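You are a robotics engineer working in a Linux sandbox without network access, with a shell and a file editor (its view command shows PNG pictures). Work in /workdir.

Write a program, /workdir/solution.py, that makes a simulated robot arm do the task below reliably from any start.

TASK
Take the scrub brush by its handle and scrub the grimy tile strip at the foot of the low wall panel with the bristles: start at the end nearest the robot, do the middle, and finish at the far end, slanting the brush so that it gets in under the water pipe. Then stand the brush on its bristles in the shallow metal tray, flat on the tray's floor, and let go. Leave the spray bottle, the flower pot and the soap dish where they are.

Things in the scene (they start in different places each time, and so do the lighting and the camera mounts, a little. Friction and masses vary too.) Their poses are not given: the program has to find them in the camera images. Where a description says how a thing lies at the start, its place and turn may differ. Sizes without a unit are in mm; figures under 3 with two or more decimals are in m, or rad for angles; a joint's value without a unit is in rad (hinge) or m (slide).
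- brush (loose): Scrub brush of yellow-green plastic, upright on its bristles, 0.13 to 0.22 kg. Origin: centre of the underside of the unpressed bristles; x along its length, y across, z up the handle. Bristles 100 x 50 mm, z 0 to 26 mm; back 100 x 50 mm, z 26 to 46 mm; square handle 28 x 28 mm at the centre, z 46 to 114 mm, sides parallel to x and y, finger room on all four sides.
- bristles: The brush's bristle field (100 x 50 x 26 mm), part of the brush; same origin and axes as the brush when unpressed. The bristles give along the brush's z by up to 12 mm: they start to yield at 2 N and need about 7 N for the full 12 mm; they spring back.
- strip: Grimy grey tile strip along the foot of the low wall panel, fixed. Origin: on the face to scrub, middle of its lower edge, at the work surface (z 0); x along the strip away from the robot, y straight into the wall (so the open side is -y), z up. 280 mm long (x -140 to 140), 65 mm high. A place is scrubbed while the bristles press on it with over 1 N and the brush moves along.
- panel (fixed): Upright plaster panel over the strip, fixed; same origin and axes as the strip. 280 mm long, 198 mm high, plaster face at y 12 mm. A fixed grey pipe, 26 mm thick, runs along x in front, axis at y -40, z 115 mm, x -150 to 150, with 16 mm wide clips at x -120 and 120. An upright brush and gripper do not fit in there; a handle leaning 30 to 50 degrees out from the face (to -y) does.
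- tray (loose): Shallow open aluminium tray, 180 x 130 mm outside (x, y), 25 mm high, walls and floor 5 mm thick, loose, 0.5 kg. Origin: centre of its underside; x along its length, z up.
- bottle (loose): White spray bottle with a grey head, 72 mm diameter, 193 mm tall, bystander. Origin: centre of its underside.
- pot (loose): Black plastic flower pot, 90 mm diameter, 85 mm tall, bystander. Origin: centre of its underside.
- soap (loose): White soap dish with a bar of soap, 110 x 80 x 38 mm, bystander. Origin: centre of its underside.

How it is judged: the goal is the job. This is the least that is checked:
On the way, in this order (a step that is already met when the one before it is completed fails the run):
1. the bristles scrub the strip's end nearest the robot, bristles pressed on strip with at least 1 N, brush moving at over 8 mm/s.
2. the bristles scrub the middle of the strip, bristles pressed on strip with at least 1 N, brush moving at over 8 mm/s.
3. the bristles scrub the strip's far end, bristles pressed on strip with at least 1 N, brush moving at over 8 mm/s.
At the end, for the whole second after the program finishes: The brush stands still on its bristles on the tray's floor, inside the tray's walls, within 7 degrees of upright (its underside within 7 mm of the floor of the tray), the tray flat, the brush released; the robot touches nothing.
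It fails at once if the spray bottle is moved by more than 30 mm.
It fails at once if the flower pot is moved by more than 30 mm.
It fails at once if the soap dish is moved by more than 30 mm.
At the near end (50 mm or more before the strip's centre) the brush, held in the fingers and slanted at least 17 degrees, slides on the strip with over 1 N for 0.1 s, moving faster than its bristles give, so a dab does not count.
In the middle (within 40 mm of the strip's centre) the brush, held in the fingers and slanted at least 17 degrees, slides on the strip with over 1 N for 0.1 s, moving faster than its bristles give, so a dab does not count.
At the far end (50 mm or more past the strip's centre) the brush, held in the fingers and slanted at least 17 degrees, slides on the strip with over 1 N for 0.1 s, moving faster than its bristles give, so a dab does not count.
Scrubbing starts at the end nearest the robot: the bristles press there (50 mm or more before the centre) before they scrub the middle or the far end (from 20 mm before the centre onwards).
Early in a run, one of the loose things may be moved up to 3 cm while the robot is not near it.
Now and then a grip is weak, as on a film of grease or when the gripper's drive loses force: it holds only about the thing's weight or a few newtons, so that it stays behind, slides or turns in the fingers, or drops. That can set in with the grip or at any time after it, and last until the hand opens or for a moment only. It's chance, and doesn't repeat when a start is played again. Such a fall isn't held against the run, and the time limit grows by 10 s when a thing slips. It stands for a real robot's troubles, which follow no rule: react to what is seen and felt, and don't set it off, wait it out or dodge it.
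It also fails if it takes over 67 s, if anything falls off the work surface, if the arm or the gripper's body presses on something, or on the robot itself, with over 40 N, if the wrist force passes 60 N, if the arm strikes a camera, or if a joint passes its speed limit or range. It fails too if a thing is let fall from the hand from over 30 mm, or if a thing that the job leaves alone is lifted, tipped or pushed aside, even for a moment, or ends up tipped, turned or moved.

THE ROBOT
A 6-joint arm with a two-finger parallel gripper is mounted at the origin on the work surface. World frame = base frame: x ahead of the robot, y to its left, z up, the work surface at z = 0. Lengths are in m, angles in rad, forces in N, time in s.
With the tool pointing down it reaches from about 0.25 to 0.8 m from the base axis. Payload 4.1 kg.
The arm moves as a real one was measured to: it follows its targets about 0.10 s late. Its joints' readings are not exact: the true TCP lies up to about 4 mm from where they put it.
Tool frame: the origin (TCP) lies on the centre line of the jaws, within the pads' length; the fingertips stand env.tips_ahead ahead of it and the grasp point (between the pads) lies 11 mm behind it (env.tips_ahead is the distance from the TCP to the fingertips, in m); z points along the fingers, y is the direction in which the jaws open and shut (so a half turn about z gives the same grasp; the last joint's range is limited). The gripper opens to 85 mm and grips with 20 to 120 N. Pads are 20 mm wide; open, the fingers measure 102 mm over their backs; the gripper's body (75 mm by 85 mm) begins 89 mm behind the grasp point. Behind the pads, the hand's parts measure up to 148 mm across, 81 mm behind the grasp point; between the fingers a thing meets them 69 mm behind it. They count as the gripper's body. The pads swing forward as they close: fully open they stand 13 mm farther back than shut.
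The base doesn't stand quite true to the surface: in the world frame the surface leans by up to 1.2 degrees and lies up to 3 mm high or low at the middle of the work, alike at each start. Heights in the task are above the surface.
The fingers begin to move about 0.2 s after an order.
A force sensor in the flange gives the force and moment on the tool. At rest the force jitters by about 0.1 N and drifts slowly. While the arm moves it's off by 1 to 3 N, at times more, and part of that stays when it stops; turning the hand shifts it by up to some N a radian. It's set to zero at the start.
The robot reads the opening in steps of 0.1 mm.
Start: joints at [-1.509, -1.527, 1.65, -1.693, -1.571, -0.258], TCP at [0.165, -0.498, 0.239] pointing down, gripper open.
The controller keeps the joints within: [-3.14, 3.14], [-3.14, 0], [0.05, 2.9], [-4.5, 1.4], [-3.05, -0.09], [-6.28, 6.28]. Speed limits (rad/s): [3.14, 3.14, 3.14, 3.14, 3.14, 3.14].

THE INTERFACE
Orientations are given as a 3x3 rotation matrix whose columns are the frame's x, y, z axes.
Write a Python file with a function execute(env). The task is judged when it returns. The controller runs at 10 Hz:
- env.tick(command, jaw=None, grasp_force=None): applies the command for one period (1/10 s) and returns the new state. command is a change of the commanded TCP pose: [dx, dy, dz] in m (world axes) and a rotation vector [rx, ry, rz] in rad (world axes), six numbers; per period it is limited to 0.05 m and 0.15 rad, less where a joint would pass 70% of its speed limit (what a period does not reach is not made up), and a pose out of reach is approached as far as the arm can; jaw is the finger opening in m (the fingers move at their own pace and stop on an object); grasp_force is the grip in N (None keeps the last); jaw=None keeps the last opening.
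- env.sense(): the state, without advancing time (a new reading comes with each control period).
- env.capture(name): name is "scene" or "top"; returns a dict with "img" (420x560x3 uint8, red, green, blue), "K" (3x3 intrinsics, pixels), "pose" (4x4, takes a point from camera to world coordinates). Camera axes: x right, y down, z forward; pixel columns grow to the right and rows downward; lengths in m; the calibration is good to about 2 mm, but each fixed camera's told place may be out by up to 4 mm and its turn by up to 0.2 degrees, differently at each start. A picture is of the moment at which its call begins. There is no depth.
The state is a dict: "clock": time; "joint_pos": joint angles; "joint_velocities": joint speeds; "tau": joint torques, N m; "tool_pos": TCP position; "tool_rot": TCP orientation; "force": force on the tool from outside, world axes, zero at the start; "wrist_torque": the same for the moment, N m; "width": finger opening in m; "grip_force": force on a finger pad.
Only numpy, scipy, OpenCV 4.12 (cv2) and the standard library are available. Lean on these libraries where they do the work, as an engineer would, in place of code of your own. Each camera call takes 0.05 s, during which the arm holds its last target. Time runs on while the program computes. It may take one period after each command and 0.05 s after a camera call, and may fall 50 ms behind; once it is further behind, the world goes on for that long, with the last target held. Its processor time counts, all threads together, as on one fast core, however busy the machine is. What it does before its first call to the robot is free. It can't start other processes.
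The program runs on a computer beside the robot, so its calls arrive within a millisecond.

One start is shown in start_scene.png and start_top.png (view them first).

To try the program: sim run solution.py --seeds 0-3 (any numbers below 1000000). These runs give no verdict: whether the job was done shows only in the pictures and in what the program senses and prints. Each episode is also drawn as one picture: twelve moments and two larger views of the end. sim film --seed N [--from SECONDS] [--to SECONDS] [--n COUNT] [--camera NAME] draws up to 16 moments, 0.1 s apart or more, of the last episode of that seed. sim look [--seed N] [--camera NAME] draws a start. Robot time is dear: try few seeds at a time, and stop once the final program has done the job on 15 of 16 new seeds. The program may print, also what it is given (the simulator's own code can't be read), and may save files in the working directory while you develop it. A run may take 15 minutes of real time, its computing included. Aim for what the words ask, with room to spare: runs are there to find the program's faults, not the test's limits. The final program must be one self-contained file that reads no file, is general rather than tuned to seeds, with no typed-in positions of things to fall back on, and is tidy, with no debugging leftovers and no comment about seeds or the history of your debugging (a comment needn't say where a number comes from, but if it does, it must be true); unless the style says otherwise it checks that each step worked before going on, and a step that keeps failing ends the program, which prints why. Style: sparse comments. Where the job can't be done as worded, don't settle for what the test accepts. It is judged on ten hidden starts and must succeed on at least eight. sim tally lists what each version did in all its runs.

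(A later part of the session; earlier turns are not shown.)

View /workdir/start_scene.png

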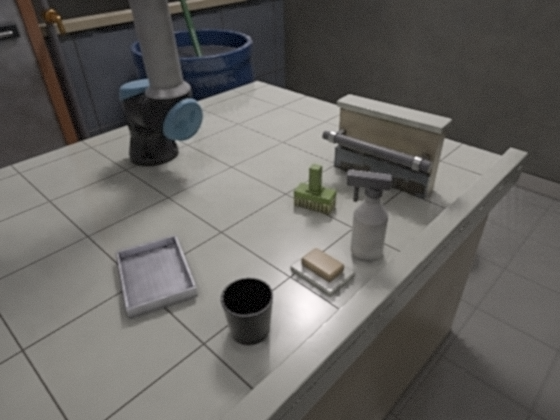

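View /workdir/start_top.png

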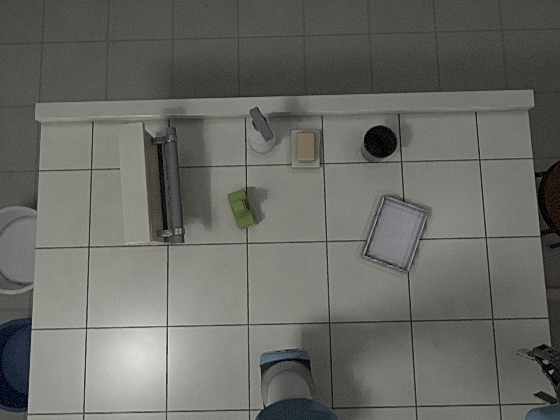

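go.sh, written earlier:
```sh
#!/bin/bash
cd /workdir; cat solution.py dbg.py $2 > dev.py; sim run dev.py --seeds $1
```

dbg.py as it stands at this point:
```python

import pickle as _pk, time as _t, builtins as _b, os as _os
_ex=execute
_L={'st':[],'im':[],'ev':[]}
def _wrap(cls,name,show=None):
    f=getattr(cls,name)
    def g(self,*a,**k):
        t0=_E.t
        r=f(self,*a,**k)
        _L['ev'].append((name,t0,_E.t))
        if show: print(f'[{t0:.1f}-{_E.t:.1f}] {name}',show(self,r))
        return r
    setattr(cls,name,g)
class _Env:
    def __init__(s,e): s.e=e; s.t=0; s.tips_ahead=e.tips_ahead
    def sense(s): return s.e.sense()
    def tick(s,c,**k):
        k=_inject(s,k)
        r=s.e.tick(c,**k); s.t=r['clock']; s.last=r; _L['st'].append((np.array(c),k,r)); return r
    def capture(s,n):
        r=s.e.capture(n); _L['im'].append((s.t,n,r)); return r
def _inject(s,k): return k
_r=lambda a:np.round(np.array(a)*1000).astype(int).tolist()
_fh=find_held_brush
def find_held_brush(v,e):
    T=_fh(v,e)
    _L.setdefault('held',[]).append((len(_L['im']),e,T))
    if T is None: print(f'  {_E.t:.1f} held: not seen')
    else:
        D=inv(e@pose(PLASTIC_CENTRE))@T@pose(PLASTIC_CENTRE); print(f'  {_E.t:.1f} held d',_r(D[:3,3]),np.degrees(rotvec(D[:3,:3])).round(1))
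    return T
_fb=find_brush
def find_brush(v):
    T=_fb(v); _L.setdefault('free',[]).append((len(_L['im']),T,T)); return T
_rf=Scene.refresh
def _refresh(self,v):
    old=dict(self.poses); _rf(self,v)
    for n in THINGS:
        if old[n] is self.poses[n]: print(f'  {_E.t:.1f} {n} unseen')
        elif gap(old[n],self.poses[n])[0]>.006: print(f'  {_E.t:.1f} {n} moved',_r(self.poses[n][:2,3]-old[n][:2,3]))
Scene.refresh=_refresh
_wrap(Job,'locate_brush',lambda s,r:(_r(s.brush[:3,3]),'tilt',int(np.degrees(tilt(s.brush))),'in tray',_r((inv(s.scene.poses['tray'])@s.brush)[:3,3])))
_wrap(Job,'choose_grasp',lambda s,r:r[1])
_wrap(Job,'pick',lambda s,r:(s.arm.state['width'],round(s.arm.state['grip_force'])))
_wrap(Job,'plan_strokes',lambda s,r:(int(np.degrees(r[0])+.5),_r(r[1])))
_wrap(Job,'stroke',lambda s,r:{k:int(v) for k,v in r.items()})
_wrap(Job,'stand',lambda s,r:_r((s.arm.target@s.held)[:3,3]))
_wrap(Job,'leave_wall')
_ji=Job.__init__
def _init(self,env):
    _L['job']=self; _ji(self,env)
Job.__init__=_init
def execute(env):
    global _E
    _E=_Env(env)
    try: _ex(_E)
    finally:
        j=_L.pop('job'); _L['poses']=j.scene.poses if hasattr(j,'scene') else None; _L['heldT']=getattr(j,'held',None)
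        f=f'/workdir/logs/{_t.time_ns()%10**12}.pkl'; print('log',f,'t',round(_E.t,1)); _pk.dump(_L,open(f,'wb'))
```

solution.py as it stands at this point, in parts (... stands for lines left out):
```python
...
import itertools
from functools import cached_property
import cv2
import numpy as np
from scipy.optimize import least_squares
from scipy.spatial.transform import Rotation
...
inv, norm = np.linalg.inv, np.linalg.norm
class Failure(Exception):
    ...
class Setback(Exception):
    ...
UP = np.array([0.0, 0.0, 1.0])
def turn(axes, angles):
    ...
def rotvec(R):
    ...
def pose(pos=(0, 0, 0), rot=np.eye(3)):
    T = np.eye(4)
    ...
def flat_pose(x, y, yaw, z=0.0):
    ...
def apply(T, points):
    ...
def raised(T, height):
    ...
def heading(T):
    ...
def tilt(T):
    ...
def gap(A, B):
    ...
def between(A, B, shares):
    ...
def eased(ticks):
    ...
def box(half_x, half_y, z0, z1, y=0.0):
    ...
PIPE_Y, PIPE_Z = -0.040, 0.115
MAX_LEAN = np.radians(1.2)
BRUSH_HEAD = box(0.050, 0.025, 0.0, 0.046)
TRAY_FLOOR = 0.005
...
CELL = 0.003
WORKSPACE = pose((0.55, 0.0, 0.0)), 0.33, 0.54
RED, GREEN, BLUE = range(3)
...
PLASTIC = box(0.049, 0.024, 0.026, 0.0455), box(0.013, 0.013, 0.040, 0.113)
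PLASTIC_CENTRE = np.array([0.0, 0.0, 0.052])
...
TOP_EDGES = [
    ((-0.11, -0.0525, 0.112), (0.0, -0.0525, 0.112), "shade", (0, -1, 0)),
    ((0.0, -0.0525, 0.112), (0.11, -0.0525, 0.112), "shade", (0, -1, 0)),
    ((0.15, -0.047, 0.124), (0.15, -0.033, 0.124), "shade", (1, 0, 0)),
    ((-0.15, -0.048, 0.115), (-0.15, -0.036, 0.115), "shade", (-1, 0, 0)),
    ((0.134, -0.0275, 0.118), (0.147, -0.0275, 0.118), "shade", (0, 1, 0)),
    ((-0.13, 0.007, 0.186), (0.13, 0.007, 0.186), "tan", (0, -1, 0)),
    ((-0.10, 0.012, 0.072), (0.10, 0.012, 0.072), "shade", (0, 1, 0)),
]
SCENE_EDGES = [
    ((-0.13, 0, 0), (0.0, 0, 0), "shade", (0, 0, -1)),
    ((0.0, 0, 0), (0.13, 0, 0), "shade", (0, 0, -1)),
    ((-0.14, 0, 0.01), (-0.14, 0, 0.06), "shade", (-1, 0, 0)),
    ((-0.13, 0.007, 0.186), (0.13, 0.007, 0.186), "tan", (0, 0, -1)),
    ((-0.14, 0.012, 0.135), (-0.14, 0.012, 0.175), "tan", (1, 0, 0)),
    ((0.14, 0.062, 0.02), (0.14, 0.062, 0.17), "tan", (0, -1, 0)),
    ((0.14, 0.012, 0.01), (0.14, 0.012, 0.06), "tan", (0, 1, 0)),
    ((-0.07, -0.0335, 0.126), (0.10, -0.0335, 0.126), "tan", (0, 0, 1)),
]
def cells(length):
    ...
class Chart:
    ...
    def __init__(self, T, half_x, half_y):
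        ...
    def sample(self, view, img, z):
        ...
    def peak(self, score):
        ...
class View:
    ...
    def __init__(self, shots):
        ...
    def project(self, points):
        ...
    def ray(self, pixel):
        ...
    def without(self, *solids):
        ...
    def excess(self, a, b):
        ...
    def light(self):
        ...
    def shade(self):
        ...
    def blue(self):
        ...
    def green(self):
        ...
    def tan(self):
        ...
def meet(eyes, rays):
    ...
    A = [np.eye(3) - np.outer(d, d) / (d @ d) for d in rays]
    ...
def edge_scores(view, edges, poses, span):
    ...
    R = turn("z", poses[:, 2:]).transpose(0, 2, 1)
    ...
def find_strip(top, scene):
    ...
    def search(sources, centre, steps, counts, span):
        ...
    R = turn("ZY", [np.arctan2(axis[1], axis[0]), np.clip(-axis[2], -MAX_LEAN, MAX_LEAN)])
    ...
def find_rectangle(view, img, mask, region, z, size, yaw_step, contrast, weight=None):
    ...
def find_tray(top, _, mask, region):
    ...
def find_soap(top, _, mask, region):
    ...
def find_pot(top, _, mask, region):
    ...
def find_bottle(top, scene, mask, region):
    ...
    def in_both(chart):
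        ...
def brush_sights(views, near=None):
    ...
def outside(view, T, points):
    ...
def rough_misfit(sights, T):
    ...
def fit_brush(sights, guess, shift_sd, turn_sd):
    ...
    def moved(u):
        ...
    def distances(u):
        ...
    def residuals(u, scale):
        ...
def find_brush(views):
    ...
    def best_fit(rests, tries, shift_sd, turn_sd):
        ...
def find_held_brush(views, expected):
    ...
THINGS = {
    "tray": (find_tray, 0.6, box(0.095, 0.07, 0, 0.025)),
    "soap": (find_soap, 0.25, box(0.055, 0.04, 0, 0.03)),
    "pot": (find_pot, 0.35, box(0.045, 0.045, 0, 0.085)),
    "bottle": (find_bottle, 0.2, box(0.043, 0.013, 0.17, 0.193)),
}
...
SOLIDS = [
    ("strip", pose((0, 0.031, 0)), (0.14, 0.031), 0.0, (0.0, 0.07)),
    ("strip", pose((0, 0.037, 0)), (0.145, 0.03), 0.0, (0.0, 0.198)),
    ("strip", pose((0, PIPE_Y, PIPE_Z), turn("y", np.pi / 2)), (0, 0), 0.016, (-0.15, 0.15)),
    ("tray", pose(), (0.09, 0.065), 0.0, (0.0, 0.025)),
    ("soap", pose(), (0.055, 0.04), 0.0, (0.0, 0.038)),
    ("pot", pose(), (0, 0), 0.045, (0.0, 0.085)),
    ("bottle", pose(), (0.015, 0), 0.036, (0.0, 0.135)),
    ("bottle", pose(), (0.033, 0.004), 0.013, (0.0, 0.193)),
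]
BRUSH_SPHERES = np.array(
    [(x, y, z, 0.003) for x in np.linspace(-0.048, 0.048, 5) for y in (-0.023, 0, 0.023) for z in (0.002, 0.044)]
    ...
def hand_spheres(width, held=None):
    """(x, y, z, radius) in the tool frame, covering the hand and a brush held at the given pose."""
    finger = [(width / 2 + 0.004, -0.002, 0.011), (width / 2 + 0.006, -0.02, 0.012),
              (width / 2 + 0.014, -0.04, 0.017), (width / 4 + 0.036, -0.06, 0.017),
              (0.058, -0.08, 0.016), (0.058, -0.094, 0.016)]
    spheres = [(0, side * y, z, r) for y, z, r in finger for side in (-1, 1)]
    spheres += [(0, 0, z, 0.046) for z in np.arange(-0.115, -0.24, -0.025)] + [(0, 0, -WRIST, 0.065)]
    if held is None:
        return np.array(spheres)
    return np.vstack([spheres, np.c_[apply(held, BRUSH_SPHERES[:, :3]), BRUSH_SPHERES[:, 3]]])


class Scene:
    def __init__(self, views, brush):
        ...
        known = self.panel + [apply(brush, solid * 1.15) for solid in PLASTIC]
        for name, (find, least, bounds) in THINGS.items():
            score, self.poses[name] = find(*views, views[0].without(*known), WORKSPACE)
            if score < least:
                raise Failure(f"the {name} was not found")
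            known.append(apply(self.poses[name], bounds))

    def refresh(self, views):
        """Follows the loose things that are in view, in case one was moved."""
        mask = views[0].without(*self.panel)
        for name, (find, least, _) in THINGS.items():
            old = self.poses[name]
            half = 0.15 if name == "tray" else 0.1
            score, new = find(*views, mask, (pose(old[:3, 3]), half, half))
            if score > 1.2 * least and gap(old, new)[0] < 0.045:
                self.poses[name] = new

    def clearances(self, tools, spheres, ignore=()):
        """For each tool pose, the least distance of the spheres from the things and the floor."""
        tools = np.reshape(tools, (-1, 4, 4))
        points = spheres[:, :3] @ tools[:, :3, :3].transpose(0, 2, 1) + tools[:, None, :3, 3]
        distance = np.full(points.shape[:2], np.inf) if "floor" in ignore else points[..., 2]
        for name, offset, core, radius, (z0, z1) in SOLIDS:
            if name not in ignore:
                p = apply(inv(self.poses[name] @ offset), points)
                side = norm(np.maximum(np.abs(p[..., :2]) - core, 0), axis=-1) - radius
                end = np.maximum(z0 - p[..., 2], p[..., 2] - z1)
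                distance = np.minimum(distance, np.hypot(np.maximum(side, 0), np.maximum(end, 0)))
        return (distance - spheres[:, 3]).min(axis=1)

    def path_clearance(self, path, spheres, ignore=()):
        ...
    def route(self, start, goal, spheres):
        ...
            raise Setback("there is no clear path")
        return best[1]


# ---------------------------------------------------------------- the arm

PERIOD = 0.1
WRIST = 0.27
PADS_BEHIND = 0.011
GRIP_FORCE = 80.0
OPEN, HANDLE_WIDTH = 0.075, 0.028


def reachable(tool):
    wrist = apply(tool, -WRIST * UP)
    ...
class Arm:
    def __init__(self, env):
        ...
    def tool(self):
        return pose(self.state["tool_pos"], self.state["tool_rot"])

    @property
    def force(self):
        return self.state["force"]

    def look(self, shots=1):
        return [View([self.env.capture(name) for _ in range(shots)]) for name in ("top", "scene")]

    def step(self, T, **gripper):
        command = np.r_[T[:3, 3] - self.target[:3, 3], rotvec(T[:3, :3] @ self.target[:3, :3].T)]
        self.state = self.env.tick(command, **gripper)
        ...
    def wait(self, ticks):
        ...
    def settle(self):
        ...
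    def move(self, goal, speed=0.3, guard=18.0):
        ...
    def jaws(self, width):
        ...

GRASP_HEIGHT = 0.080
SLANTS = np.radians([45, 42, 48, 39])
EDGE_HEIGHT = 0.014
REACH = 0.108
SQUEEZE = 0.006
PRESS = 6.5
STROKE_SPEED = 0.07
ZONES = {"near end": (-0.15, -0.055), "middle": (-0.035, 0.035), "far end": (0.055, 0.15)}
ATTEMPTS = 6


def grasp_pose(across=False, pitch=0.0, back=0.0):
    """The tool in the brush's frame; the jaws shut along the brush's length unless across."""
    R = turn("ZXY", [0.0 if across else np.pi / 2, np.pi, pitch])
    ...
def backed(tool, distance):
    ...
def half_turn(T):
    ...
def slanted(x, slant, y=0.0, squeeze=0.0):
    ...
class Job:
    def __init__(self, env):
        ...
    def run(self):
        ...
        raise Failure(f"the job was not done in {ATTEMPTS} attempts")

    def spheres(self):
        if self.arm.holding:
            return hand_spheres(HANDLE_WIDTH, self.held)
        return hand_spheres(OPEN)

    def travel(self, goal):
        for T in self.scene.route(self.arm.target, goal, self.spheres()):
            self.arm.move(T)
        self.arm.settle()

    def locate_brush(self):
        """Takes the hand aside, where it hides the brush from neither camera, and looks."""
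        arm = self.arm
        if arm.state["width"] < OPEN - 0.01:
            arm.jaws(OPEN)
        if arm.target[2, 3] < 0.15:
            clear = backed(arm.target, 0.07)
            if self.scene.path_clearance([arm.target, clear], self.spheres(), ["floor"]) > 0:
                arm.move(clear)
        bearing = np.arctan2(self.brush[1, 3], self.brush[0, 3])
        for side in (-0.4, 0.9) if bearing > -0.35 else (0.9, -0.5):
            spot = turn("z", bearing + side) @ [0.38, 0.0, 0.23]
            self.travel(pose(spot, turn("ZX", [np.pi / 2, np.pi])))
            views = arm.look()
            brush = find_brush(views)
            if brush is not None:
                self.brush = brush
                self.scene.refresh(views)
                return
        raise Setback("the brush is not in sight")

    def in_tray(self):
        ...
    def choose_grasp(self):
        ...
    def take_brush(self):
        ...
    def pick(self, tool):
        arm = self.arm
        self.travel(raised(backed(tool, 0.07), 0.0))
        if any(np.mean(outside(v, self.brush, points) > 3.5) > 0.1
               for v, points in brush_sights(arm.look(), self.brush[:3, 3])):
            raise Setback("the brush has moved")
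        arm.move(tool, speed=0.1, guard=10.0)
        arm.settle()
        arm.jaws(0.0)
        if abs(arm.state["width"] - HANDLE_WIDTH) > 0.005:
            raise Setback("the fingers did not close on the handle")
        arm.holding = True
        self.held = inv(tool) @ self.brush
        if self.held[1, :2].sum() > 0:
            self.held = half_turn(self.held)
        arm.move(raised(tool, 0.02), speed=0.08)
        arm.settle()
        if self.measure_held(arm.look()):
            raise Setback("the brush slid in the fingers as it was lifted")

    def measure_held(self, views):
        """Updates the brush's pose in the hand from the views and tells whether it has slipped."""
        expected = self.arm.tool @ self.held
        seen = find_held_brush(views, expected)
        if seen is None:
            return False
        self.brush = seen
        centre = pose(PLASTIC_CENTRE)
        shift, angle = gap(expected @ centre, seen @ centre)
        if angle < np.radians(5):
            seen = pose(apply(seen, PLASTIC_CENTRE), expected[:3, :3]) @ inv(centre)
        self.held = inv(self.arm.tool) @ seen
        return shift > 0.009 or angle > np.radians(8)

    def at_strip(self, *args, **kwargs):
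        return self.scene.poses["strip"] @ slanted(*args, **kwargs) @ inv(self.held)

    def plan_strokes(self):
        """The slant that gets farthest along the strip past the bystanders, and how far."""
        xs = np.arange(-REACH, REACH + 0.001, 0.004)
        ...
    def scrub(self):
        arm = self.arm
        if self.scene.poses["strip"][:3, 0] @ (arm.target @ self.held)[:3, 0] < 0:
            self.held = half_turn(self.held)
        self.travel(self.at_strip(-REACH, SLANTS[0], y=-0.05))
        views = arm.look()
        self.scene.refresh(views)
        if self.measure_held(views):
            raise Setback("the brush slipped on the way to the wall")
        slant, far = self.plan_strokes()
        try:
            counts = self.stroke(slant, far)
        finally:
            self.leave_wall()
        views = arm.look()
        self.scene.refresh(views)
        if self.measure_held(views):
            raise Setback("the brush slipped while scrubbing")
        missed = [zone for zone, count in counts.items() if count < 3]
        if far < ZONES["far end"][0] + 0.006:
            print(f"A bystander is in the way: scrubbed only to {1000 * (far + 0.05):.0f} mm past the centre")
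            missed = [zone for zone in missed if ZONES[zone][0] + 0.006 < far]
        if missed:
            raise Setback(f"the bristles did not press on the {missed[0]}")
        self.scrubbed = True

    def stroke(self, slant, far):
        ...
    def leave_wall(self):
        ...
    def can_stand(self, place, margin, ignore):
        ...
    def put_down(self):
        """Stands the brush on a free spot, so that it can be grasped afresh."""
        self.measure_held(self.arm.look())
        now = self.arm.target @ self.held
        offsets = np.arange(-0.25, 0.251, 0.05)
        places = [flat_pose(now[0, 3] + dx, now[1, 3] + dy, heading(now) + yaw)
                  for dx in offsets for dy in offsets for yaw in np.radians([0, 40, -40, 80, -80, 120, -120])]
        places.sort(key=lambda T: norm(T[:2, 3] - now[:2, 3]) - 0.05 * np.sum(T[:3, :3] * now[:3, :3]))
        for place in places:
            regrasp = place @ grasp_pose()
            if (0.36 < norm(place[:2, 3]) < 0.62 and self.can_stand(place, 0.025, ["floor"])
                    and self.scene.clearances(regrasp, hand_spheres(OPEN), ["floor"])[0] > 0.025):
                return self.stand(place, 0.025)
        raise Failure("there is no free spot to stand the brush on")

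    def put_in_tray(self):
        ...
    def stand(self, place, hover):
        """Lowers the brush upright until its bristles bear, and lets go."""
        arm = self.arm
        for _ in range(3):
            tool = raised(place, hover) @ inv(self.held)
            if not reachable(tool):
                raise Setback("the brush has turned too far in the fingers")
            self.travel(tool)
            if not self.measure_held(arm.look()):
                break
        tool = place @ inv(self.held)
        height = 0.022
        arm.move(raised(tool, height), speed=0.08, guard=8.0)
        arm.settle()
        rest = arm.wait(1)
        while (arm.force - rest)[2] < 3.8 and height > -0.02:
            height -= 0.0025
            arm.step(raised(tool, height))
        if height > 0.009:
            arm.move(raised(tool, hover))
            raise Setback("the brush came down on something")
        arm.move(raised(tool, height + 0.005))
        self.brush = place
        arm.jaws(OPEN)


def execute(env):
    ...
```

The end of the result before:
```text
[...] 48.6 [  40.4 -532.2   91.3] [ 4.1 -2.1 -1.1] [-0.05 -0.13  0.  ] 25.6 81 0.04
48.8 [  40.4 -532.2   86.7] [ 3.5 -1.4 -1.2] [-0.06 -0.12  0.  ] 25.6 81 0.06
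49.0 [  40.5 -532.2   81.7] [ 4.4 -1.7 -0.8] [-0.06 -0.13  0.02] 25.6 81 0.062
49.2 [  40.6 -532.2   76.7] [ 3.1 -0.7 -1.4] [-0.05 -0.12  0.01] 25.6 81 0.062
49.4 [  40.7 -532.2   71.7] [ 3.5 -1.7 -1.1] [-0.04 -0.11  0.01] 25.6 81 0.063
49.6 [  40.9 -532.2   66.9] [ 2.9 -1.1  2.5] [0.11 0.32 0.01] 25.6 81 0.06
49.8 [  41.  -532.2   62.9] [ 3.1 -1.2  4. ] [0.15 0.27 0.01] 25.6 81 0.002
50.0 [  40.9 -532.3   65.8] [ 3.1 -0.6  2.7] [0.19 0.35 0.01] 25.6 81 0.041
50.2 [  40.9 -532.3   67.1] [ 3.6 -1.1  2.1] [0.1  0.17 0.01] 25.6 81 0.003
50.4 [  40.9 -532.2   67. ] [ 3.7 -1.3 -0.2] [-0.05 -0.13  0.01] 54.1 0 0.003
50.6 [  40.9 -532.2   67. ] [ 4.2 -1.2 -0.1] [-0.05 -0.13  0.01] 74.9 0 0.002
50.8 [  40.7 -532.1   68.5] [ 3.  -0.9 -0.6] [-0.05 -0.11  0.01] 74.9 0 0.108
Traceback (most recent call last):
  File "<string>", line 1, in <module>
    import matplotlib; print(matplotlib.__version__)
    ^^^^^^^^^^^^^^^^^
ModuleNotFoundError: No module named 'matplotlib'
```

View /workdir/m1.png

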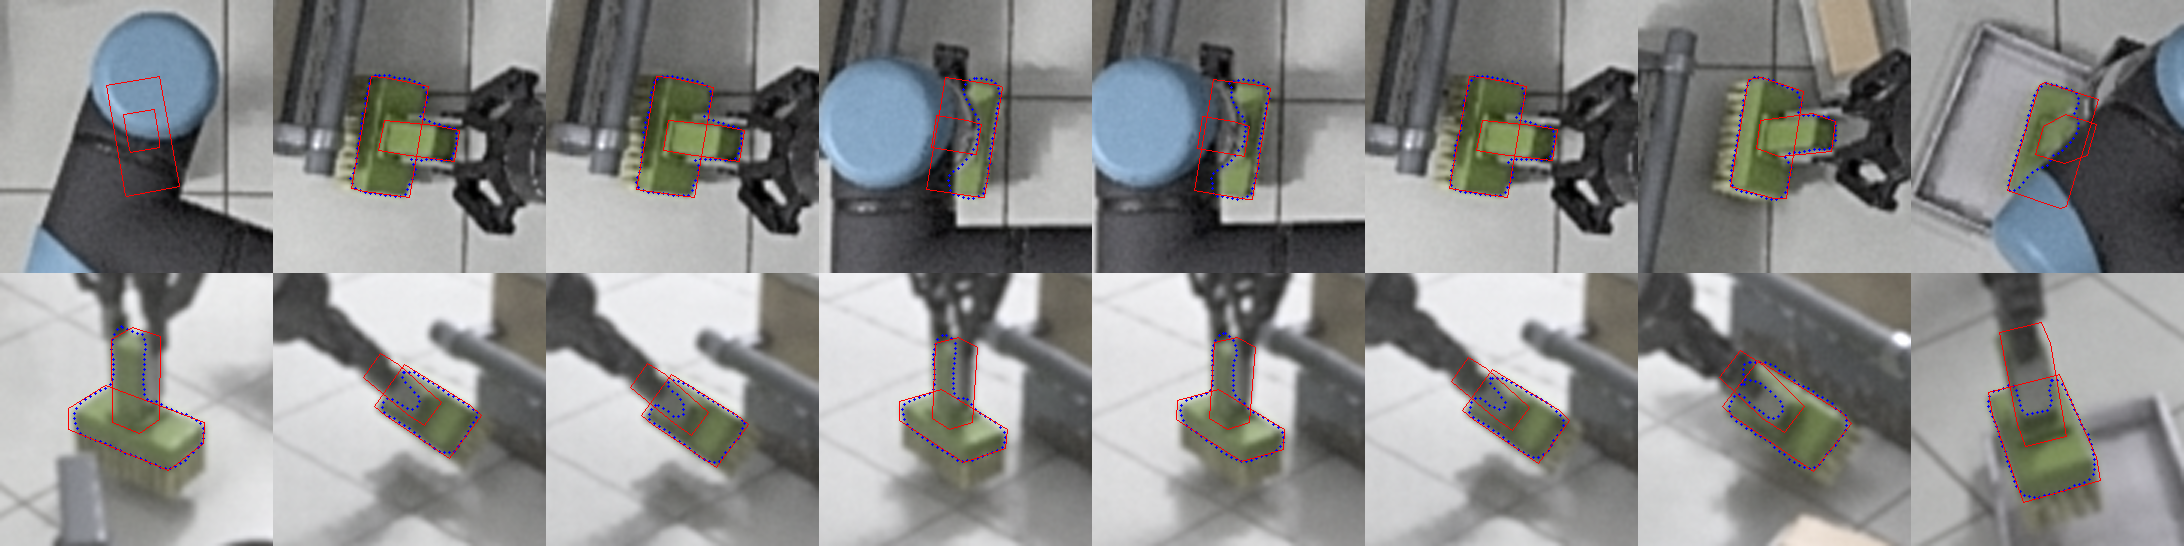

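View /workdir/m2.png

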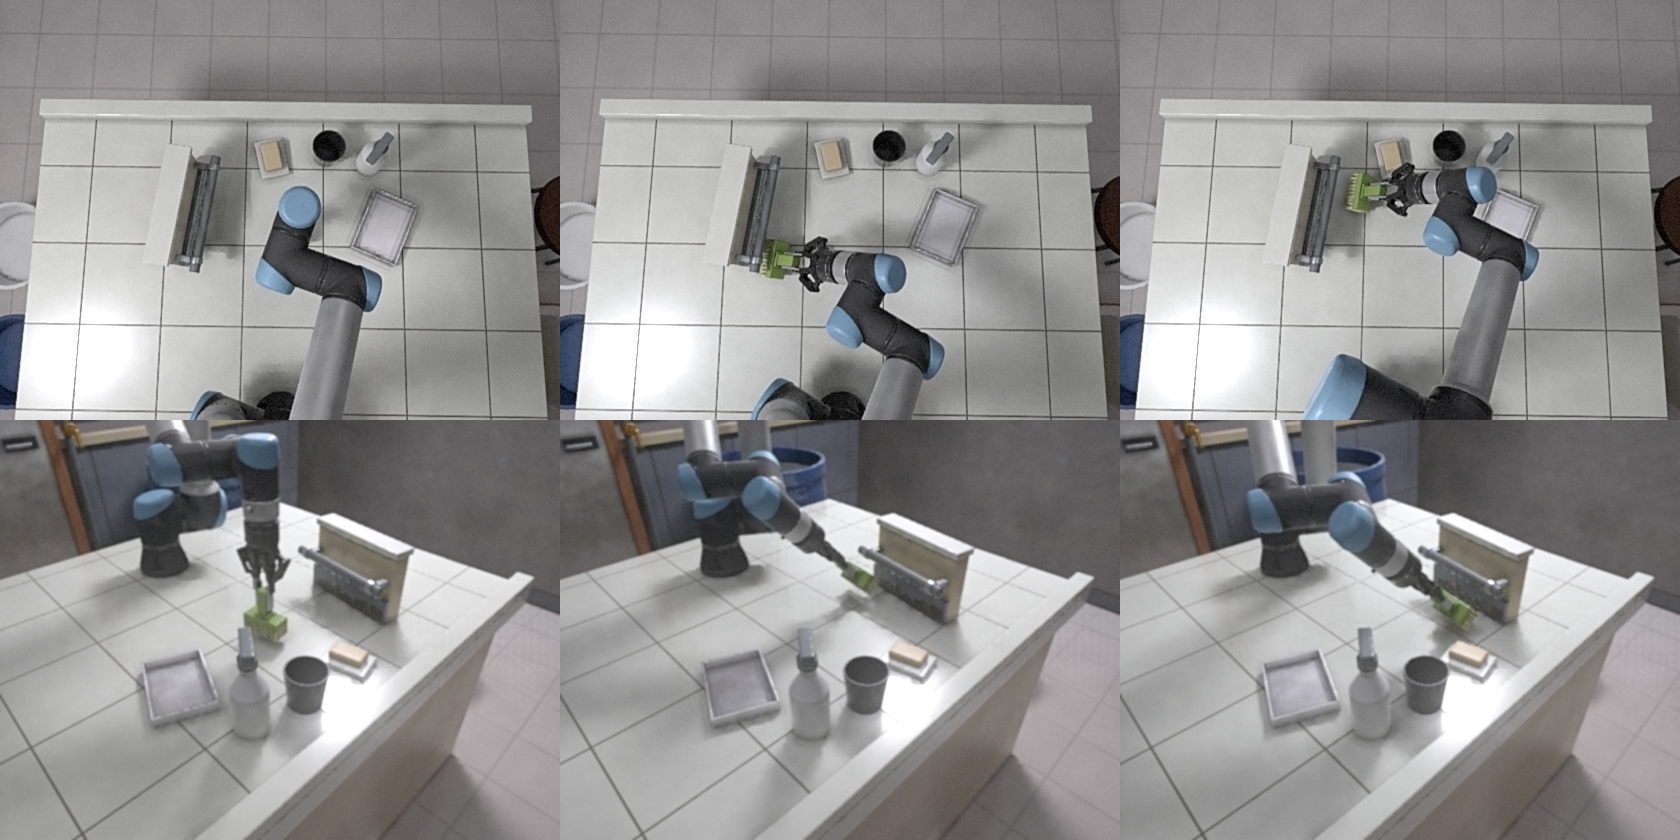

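```bash
cd /workdir; cat > ed.py <<'E'
def rep(*pairs,f='/workdir/solution.py'):
    s=open(f).read()
    for a,b in zip(pairs[::2],pairs[1::2]):
        assert s.count(a)==1,(s.count(a),a)
        s=s.replace(a,b)
    open(f,'w').write(s)
def between(a,b,new,f='/workdir/solution.py'):
    s=open(f).read(); i=s.index(a); j=s.index(b,i)
    open(f,'w').write(s[:i]+new+s[j:])
E
python3 - <<'E'
from ed import *
between('    def refresh(self, views):','    def clearances','''    def refresh(self, views, arm_solids):
        """Follows the loose things that the arm does not hide, in case one was moved."""
        top = views[0]
        mask, arm = top.without(*self.panel), 1 - top.without(*arm_solids)
        for name, (find, least, bounds) in THINGS.items():
            old = self.poses[name]
            if np.average(arm, weights=1 - top.without(apply(old, bounds))) > 0.08:
                continue
            half = 0.15 if name == "tray" else 0.1
            score, new = find(*views, mask, (pose(old[:3, 3]), half, half))
            if score > least and gap(old, new)[0] < 0.045:
                self.poses[name] = new

''')
rep('WRIST = 0.27\n','''WRIST = 0.30
# Denavit-Hartenberg (d, a, alpha) of the arm's first five links.
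LINKS = [(0.1625, 0, np.pi / 2), (0, -0.425, 0), (0, -0.3922, 0), (0.1333, 0, np.pi / 2), (0.0997, 0, -np.pi / 2)]
''',
'np.arange(-0.115, -0.24, -0.025)','np.arange(-0.115, -0.27, -0.025)',
'''    def look(self, shots=1):''','''    def solids(self):
        """Convex solids around the forearm, the wrist and the hand."""
        T, joints = flat_pose(0, 0, np.pi), []
        for angle, (d, a, alpha) in zip(self.state["joint_pos"], LINKS):
            T = T @ flat_pose(0, 0, angle, d) @ pose((a, 0, 0), turn("x", alpha))
            joints.append(T[:3, 3])
        chain = joints[1:] + [apply(self.tool, -0.04 * UP)]
        cube = box(0.05, 0.05, -0.05, 0.05)
        return [np.vstack([a + cube, b + cube]) for a, b in zip(chain, chain[1:])]

    def look(self, shots=1):''',
'''        for side in (-0.4, 0.9) if bearing > -0.35 else (0.9, -0.5):
            spot = turn("z", bearing + side) @ [0.38, 0.0, 0.23]
            self.travel(pose(spot, turn("ZX", [np.pi / 2, np.pi])))
            views = arm.look()
            brush = find_brush(views)
            if brush is not None:
                self.brush = brush
                self.scene.refresh(views)
                return
''','''        for side in (-0.35, 0.8):
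            spot = turn("z", bearing + side) @ [0.38, 0.0, 0.21]
            self.travel(pose(spot, turn("ZX", [-np.pi / 2, np.pi])))
            brush = find_brush(self.look())
            if brush is not None:
                self.brush = brush
                return
''',
'''    def travel(self, goal):''','''    def look(self):
        views = self.arm.look()
        self.scene.refresh(views, self.arm.solids())
        return views

    def travel(self, goal):''',
'self.travel(raised(backed(tool, 0.07), 0.0))','self.travel(backed(tool, 0.07))',
'brush_sights(arm.look(), self','brush_sights(self.look(), self',
'''        arm.move(raised(tool, 0.02), speed=0.08)
        arm.settle()
        if self.measure_held(arm.look()):
''','''        arm.move(raised(tool, 0.025), speed=0.08)
        arm.settle()
        if self.slipped():
''',
'''        views = arm.look()
        self.scene.refresh(views)
        if self.measure_held(views):
            raise Setback("the brush slipped on''','''        if self.slipped(refine=True):
            raise Setback("the brush slipped on''',
'''        views = arm.look()
        self.scene.refresh(views)
        if self.measure_held(views):
''','''        if self.slipped():
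''',
'        self.measure_held(self.arm.look())\n','        self.slipped()\n',
'if not self.measure_held(arm.look()):','if not self.slipped():',
'STROKE_SPEED = 0.07','STROKE_SPEED = 0.08')
between('    def measure_held','    def at_strip','''    def slipped(self, refine=False):
        """Looks whether the brush has moved in the hand, and if so notes how it is held now.

        With refine, a small offset is taken over too: it puts hand and cameras in agreement.
        """
        expected = self.arm.tool @ self.held
        seen = find_held_brush(self.look(), expected)
        if seen is None:
            self.brush = expected
            return False
        self.brush = seen
        centre = pose(PLASTIC_CENTRE)
        shift, angle = gap(expected @ centre, seen @ centre)
        slipped = shift > 0.014 or angle > np.radians(9)
        if angle < np.radians(5):
            seen = pose(apply(seen, PLASTIC_CENTRE), expected[:3, :3]) @ inv(centre)
        if slipped or refine:
            self.held = inv(self.arm.tool) @ seen
        return slipped

''')
rep("def _refresh(self,v):\n    old=dict(self.poses); _rf(self,v)","def _refresh(self,v,a):\n    old=dict(self.poses); _rf(self,v,a)\n    un=[n for n in THINGS if old[n] is self.poses[n]]\n    if un: print(f'  {_E.t:.1f} unseen',*un)",
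"        if old[n] is self.poses[n]: print(f'  {_E.t:.1f} {n} unseen')\n        elif gap(old[n],self.poses[n])[0]>.006","        if gap(old[n],self.poses[n])[0]>.009",f='dbg.py')
E
./go.sh 1-6
```

```text
seed 1: ran (38.65 s, 1.95 s of it while the program computed)
  peaks (forces smoothed over 0.04 s; joint_speed as a share of its limit): {'wrist_N': 7.86, 'joint_speed': 0.41}
  printed:
      2.5 unseen tray
    [0.0-2.5] locate_brush ([473, -98, -6], 'tilt', 0, 'in tray', [95, 188, -6])
    [2.5-2.5] choose_grasp True
      3.7 unseen tray
      6.5 unseen tray
      6.5 held d [0, 0, 1] [-2.8 -0.1 -0.1]
    [2.5-6.5] pick (0.026304, 79)
      8.7 unseen soap
      8.7 held d [2, 2, 1] [-1.4  0.2  0.8]
    [8.7-8.7] plan_strokes (45, 108)
    [8.7-19.8] stroke {'near end': 23, 'middle': 28, 'far end': 23}
      22.6 unseen tray soap bottle
      22.6 held d [0, 1, 2] [-1.7  0.1  0.4]
      25.5 unseen tray
      25.5 held d [-1, -2, -1] [-2.1 -0.3 -0.3]
    [22.6-28.9] stand [386, -289, -1]
    Setback: the brush is not in sight
    [32.6-37.0] locate_brush ([386, -293, -1], 'tilt', 0, 'in tray', [2, -1, -1])
    Done: the brush stands in the tray.
    log /workdir/logs/144635243971.pkl t 37.0
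seed 2: ran (31.19 s, 1.39 s of it while the program computed)
  peaks (forces smoothed over 0.04 s; joint_speed as a share of its limit): {'wrist_N': 7.67, 'joint_speed': 0.42}
  printed:
      2.7 tray moved [9, 30]
    [0.0-2.7] locate_brush ([440, 127, 6], 'tilt', 0, 'in tray', [-138, 375, 6])
    [2.7-2.7] choose_grasp True
      6.9 held d [2, -1, 2] [-1.1  0.1 -0.1]
    [2.7-6.9] pick (0.025619, 80)
      9.4 tray moved [11, -4]
      9.4 held d [2, 2, -3] [-1.5 -0.5 -0.1]
    [9.4-9.4] plan_strokes (45, 108)
    [9.4-20.2] stroke {'near end': 23, 'middle': 28, 'far end': 23}
      21.5 unseen tray soap
      21.5 held d [-1, 5, 5] [-0.2  0.5  0.4]
      24.4 unseen tray
      24.4 held d [1, 0, 4] [-7.7 -0.3 -0.1]
    [21.5-27.6] stand [495, -276, 5]
    [27.6-29.5] locate_brush ([494, -279, 10], 'tilt', 0, 'in tray', [0, -3, 10])
    Done: the brush stands in the tray.
    log /workdir/logs/136560159480.pkl t 29.5
seed 3: ran (32.91 s, 1.31 s of it while the program computed)
  peaks (forces smoothed over 0.04 s; joint_speed as a share of its limit): {'wrist_N': 7.67, 'joint_speed': 0.53}
  printed:
    [0.0-2.5] locate_brush ([488, 42, 2], 'tilt', 0, 'in tray', [-59, 396, 2])
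    [2.5-2.5] choose_grasp True
      6.8 held d [3, -11, -1] [-1.5 -0.  -0.2]
    [2.5-6.8] pick (0.025619, 79)
      9.3 held d [2, -10, -3] [-0.6  0.5 -0. ]
    [9.3-9.3] plan_strokes (45, 108)
    [9.3-20.5] stroke {'near end': 23, 'middle': 28, 'far end': 23}
      21.8 unseen tray soap pot bottle
      21.8 held d [0, 3, 3] [-3.6  0.5 -0. ]
      25.9 unseen tray
      25.9 held d [2, -1, 4] [-0.7 -0.3 -0.3]
    [21.8-29.2] stand [532, -357, -1]
      31.2 tray moved [-20, 0]
    [29.2-31.2] locate_brush ([533, -359, 5], 'tilt', 1, 'in tray', [21, -4, 5])
    Done: the brush stands in the tray.
    log /workdir/logs/143401484003.pkl t 31.2
seed 4: ran (42.48 s, 1.07 s of it while the program computed)
  peaks (forces smoothed over 0.04 s; joint_speed as a share of its limit): {'wrist_N': 7.33, 'joint_speed': 0.42}
  printed:
      2.3 tray moved [-17, 0]
    [0.0-2.3] locate_brush ([498, -14, 3], 'tilt', 0, 'in tray', [-22, 247, 3])
    [2.3-2.3] choose_grasp True
      6.5 held d [0, 9, 0] [ 5.2  0.1 -0.2]
    [2.3-6.5] pick (0.025619, 79)
      9.1 held d [0, 15, -1] [0.4 0.1 0.8]
    Setback: the brush slipped on the way to the wall
      9.1 held d [0, 0, -1] [-0.1  0.   0.9]
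      10.8 held d [1, -4, 3] [4.  0.1 0.3]
    [9.1-13.4] stand [431, 206, 5]
    [13.4-15.0] locate_brush ([430, 203, 6], 'tilt', 0, 'in tray', [-115, 460, 6])
    [15.0-15.0] choose_grasp True
      19.0 held d [0, -1, 0] [2.9 0.  0.2]
    [15.0-19.0] pick (0.025619, 81)
      20.6 held d [0, 3, -3] [-1.3 -0.   0.3]
    [20.6-20.6] plan_strokes (45, 104)
    [20.6-31.6] stroke {'near end': 23, 'middle': 28, 'far end': 23}
      33.5 unseen tray soap
      33.5 held d [-1, 1, 3] [-1.7  0.4  0.1]
      36.0 unseen tray
      36.0 held d [-2, -2, 2] [-1.5 -0.2 -0.1]
    [33.5-39.1] stand [528, -258, 5]
    [39.1-41.0] locate_brush ([526, -260, 4], 'tilt', 0, 'in tray', [-3, 0, 4])
    Done: the brush stands in the tray.
    log /workdir/logs/150340566281.pkl t 41.0
seed 5: ran (35.56 s, 0.86 s of it while the program computed)
  peaks (forces smoothed over 0.04 s; joint_speed as a share of its limit): {'wrist_N': 7.41, 'joint_speed': 0.5}
  printed:
      2.2 unseen tray
    [0.0-2.2] locate_brush ([495, -134, 0], 'tilt', 0, 'in tray', [73, 157, 0])
    [2.2-2.2] choose_grasp True
      3.8 unseen tray
    Setback: the brush has moved
      5.8 unseen tray
    [3.8-5.8] locate_brush ([514, -148, 0], 'tilt', 0, 'in tray', [94, 146, 0])
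    [5.8-5.8] choose_grasp True
      7.3 unseen tray
      10.2 unseen tray
      10.2 held d [0, 1, -2] [-2.7 -0.1 -0. ]
    [5.8-10.2] pick (0.025893, 80)
      13.2 unseen tray
      13.2 held d [2, 2, 0] [-1.7  0.2  0.1]
    [13.2-13.2] plan_strokes (45, 108)
    [13.2-24.2] stroke {'near end': 23, 'middle': 28, 'far end': 23}
      26.5 unseen tray soap pot
      26.5 held d [-1, 2, 2] [-4.1  0.2 -0.1]
      29.2 unseen tray
      29.2 held d [-1, 0, -1] [-4.6 -0.4  0.3]
    [26.5-32.2] stand [396, -276, 5]
    [32.2-33.9] locate_brush ([395, -279, 5], 'tilt', 0, 'in tray', [-1, -11, 5])
    Done: the brush stands in the tray.
    log /workdir/logs/173976273705.pkl t 33.9
seed 6: ran (29.61 s, 0.71 s of it while the program computed)
  peaks (forces smoothed over 0.04 s; joint_speed as a share of its limit): {'wrist_N': 7.06, 'joint_speed': 0.36}
  printed:
      2.4 unseen tray
    [0.0-2.4] locate_brush ([494, -5, 3], 'tilt', 0, 'in tray', [87, 172, 3])
    [2.4-2.4] choose_grasp True
      3.6 unseen tray soap
      6.4 unseen tray
      6.4 held d [0, -3, 0] [-0.7 -0.2 -0. ]
    [2.4-6.4] pick (0.025755999999999998, 80)
      8.9 tray moved [2, -15]
      8.9 held d [0, 4, -1] [-1.5  0.1 -0. ]
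    [8.9-8.9] plan_strokes (45, 108)
    [8.9-19.7] stroke {'near end': 23, 'middle': 28, 'far end': 23}
      21.0 unseen tray soap bottle
      21.0 held d [-1, 3, 1] [-2.3  0.4  0.1]
      23.4 unseen tray
      23.4 held d [0, -4, -1] [-0.5 -0.3  0. ]
    [21.0-26.3] stand [466, -211, 7]
      28.0 tray moved [-1, 10]
    [26.3-28.0] locate_brush ([469, -215, 5], 'tilt', 1, 'in tray', [1, -15, 5])
    Done: the brush stands in the tray.
    log /workdir/logs/174712599058.pkl t 28.0
seed 1 drawn, picture: /workdir/pics/film_37_1.png
seed 2 drawn, picture: /workdir/pics/film_37_2.png
seed 3 drawn, picture: /workdir/pics/film_37_3.png
seed 4 drawn, picture: /workdir/pics/film_37_4.png
seed 5 drawn, picture: /workdir/pics/film_37_5.png
seed 6 drawn, picture: /workdir/pics/film_37_6.png
6 run
```

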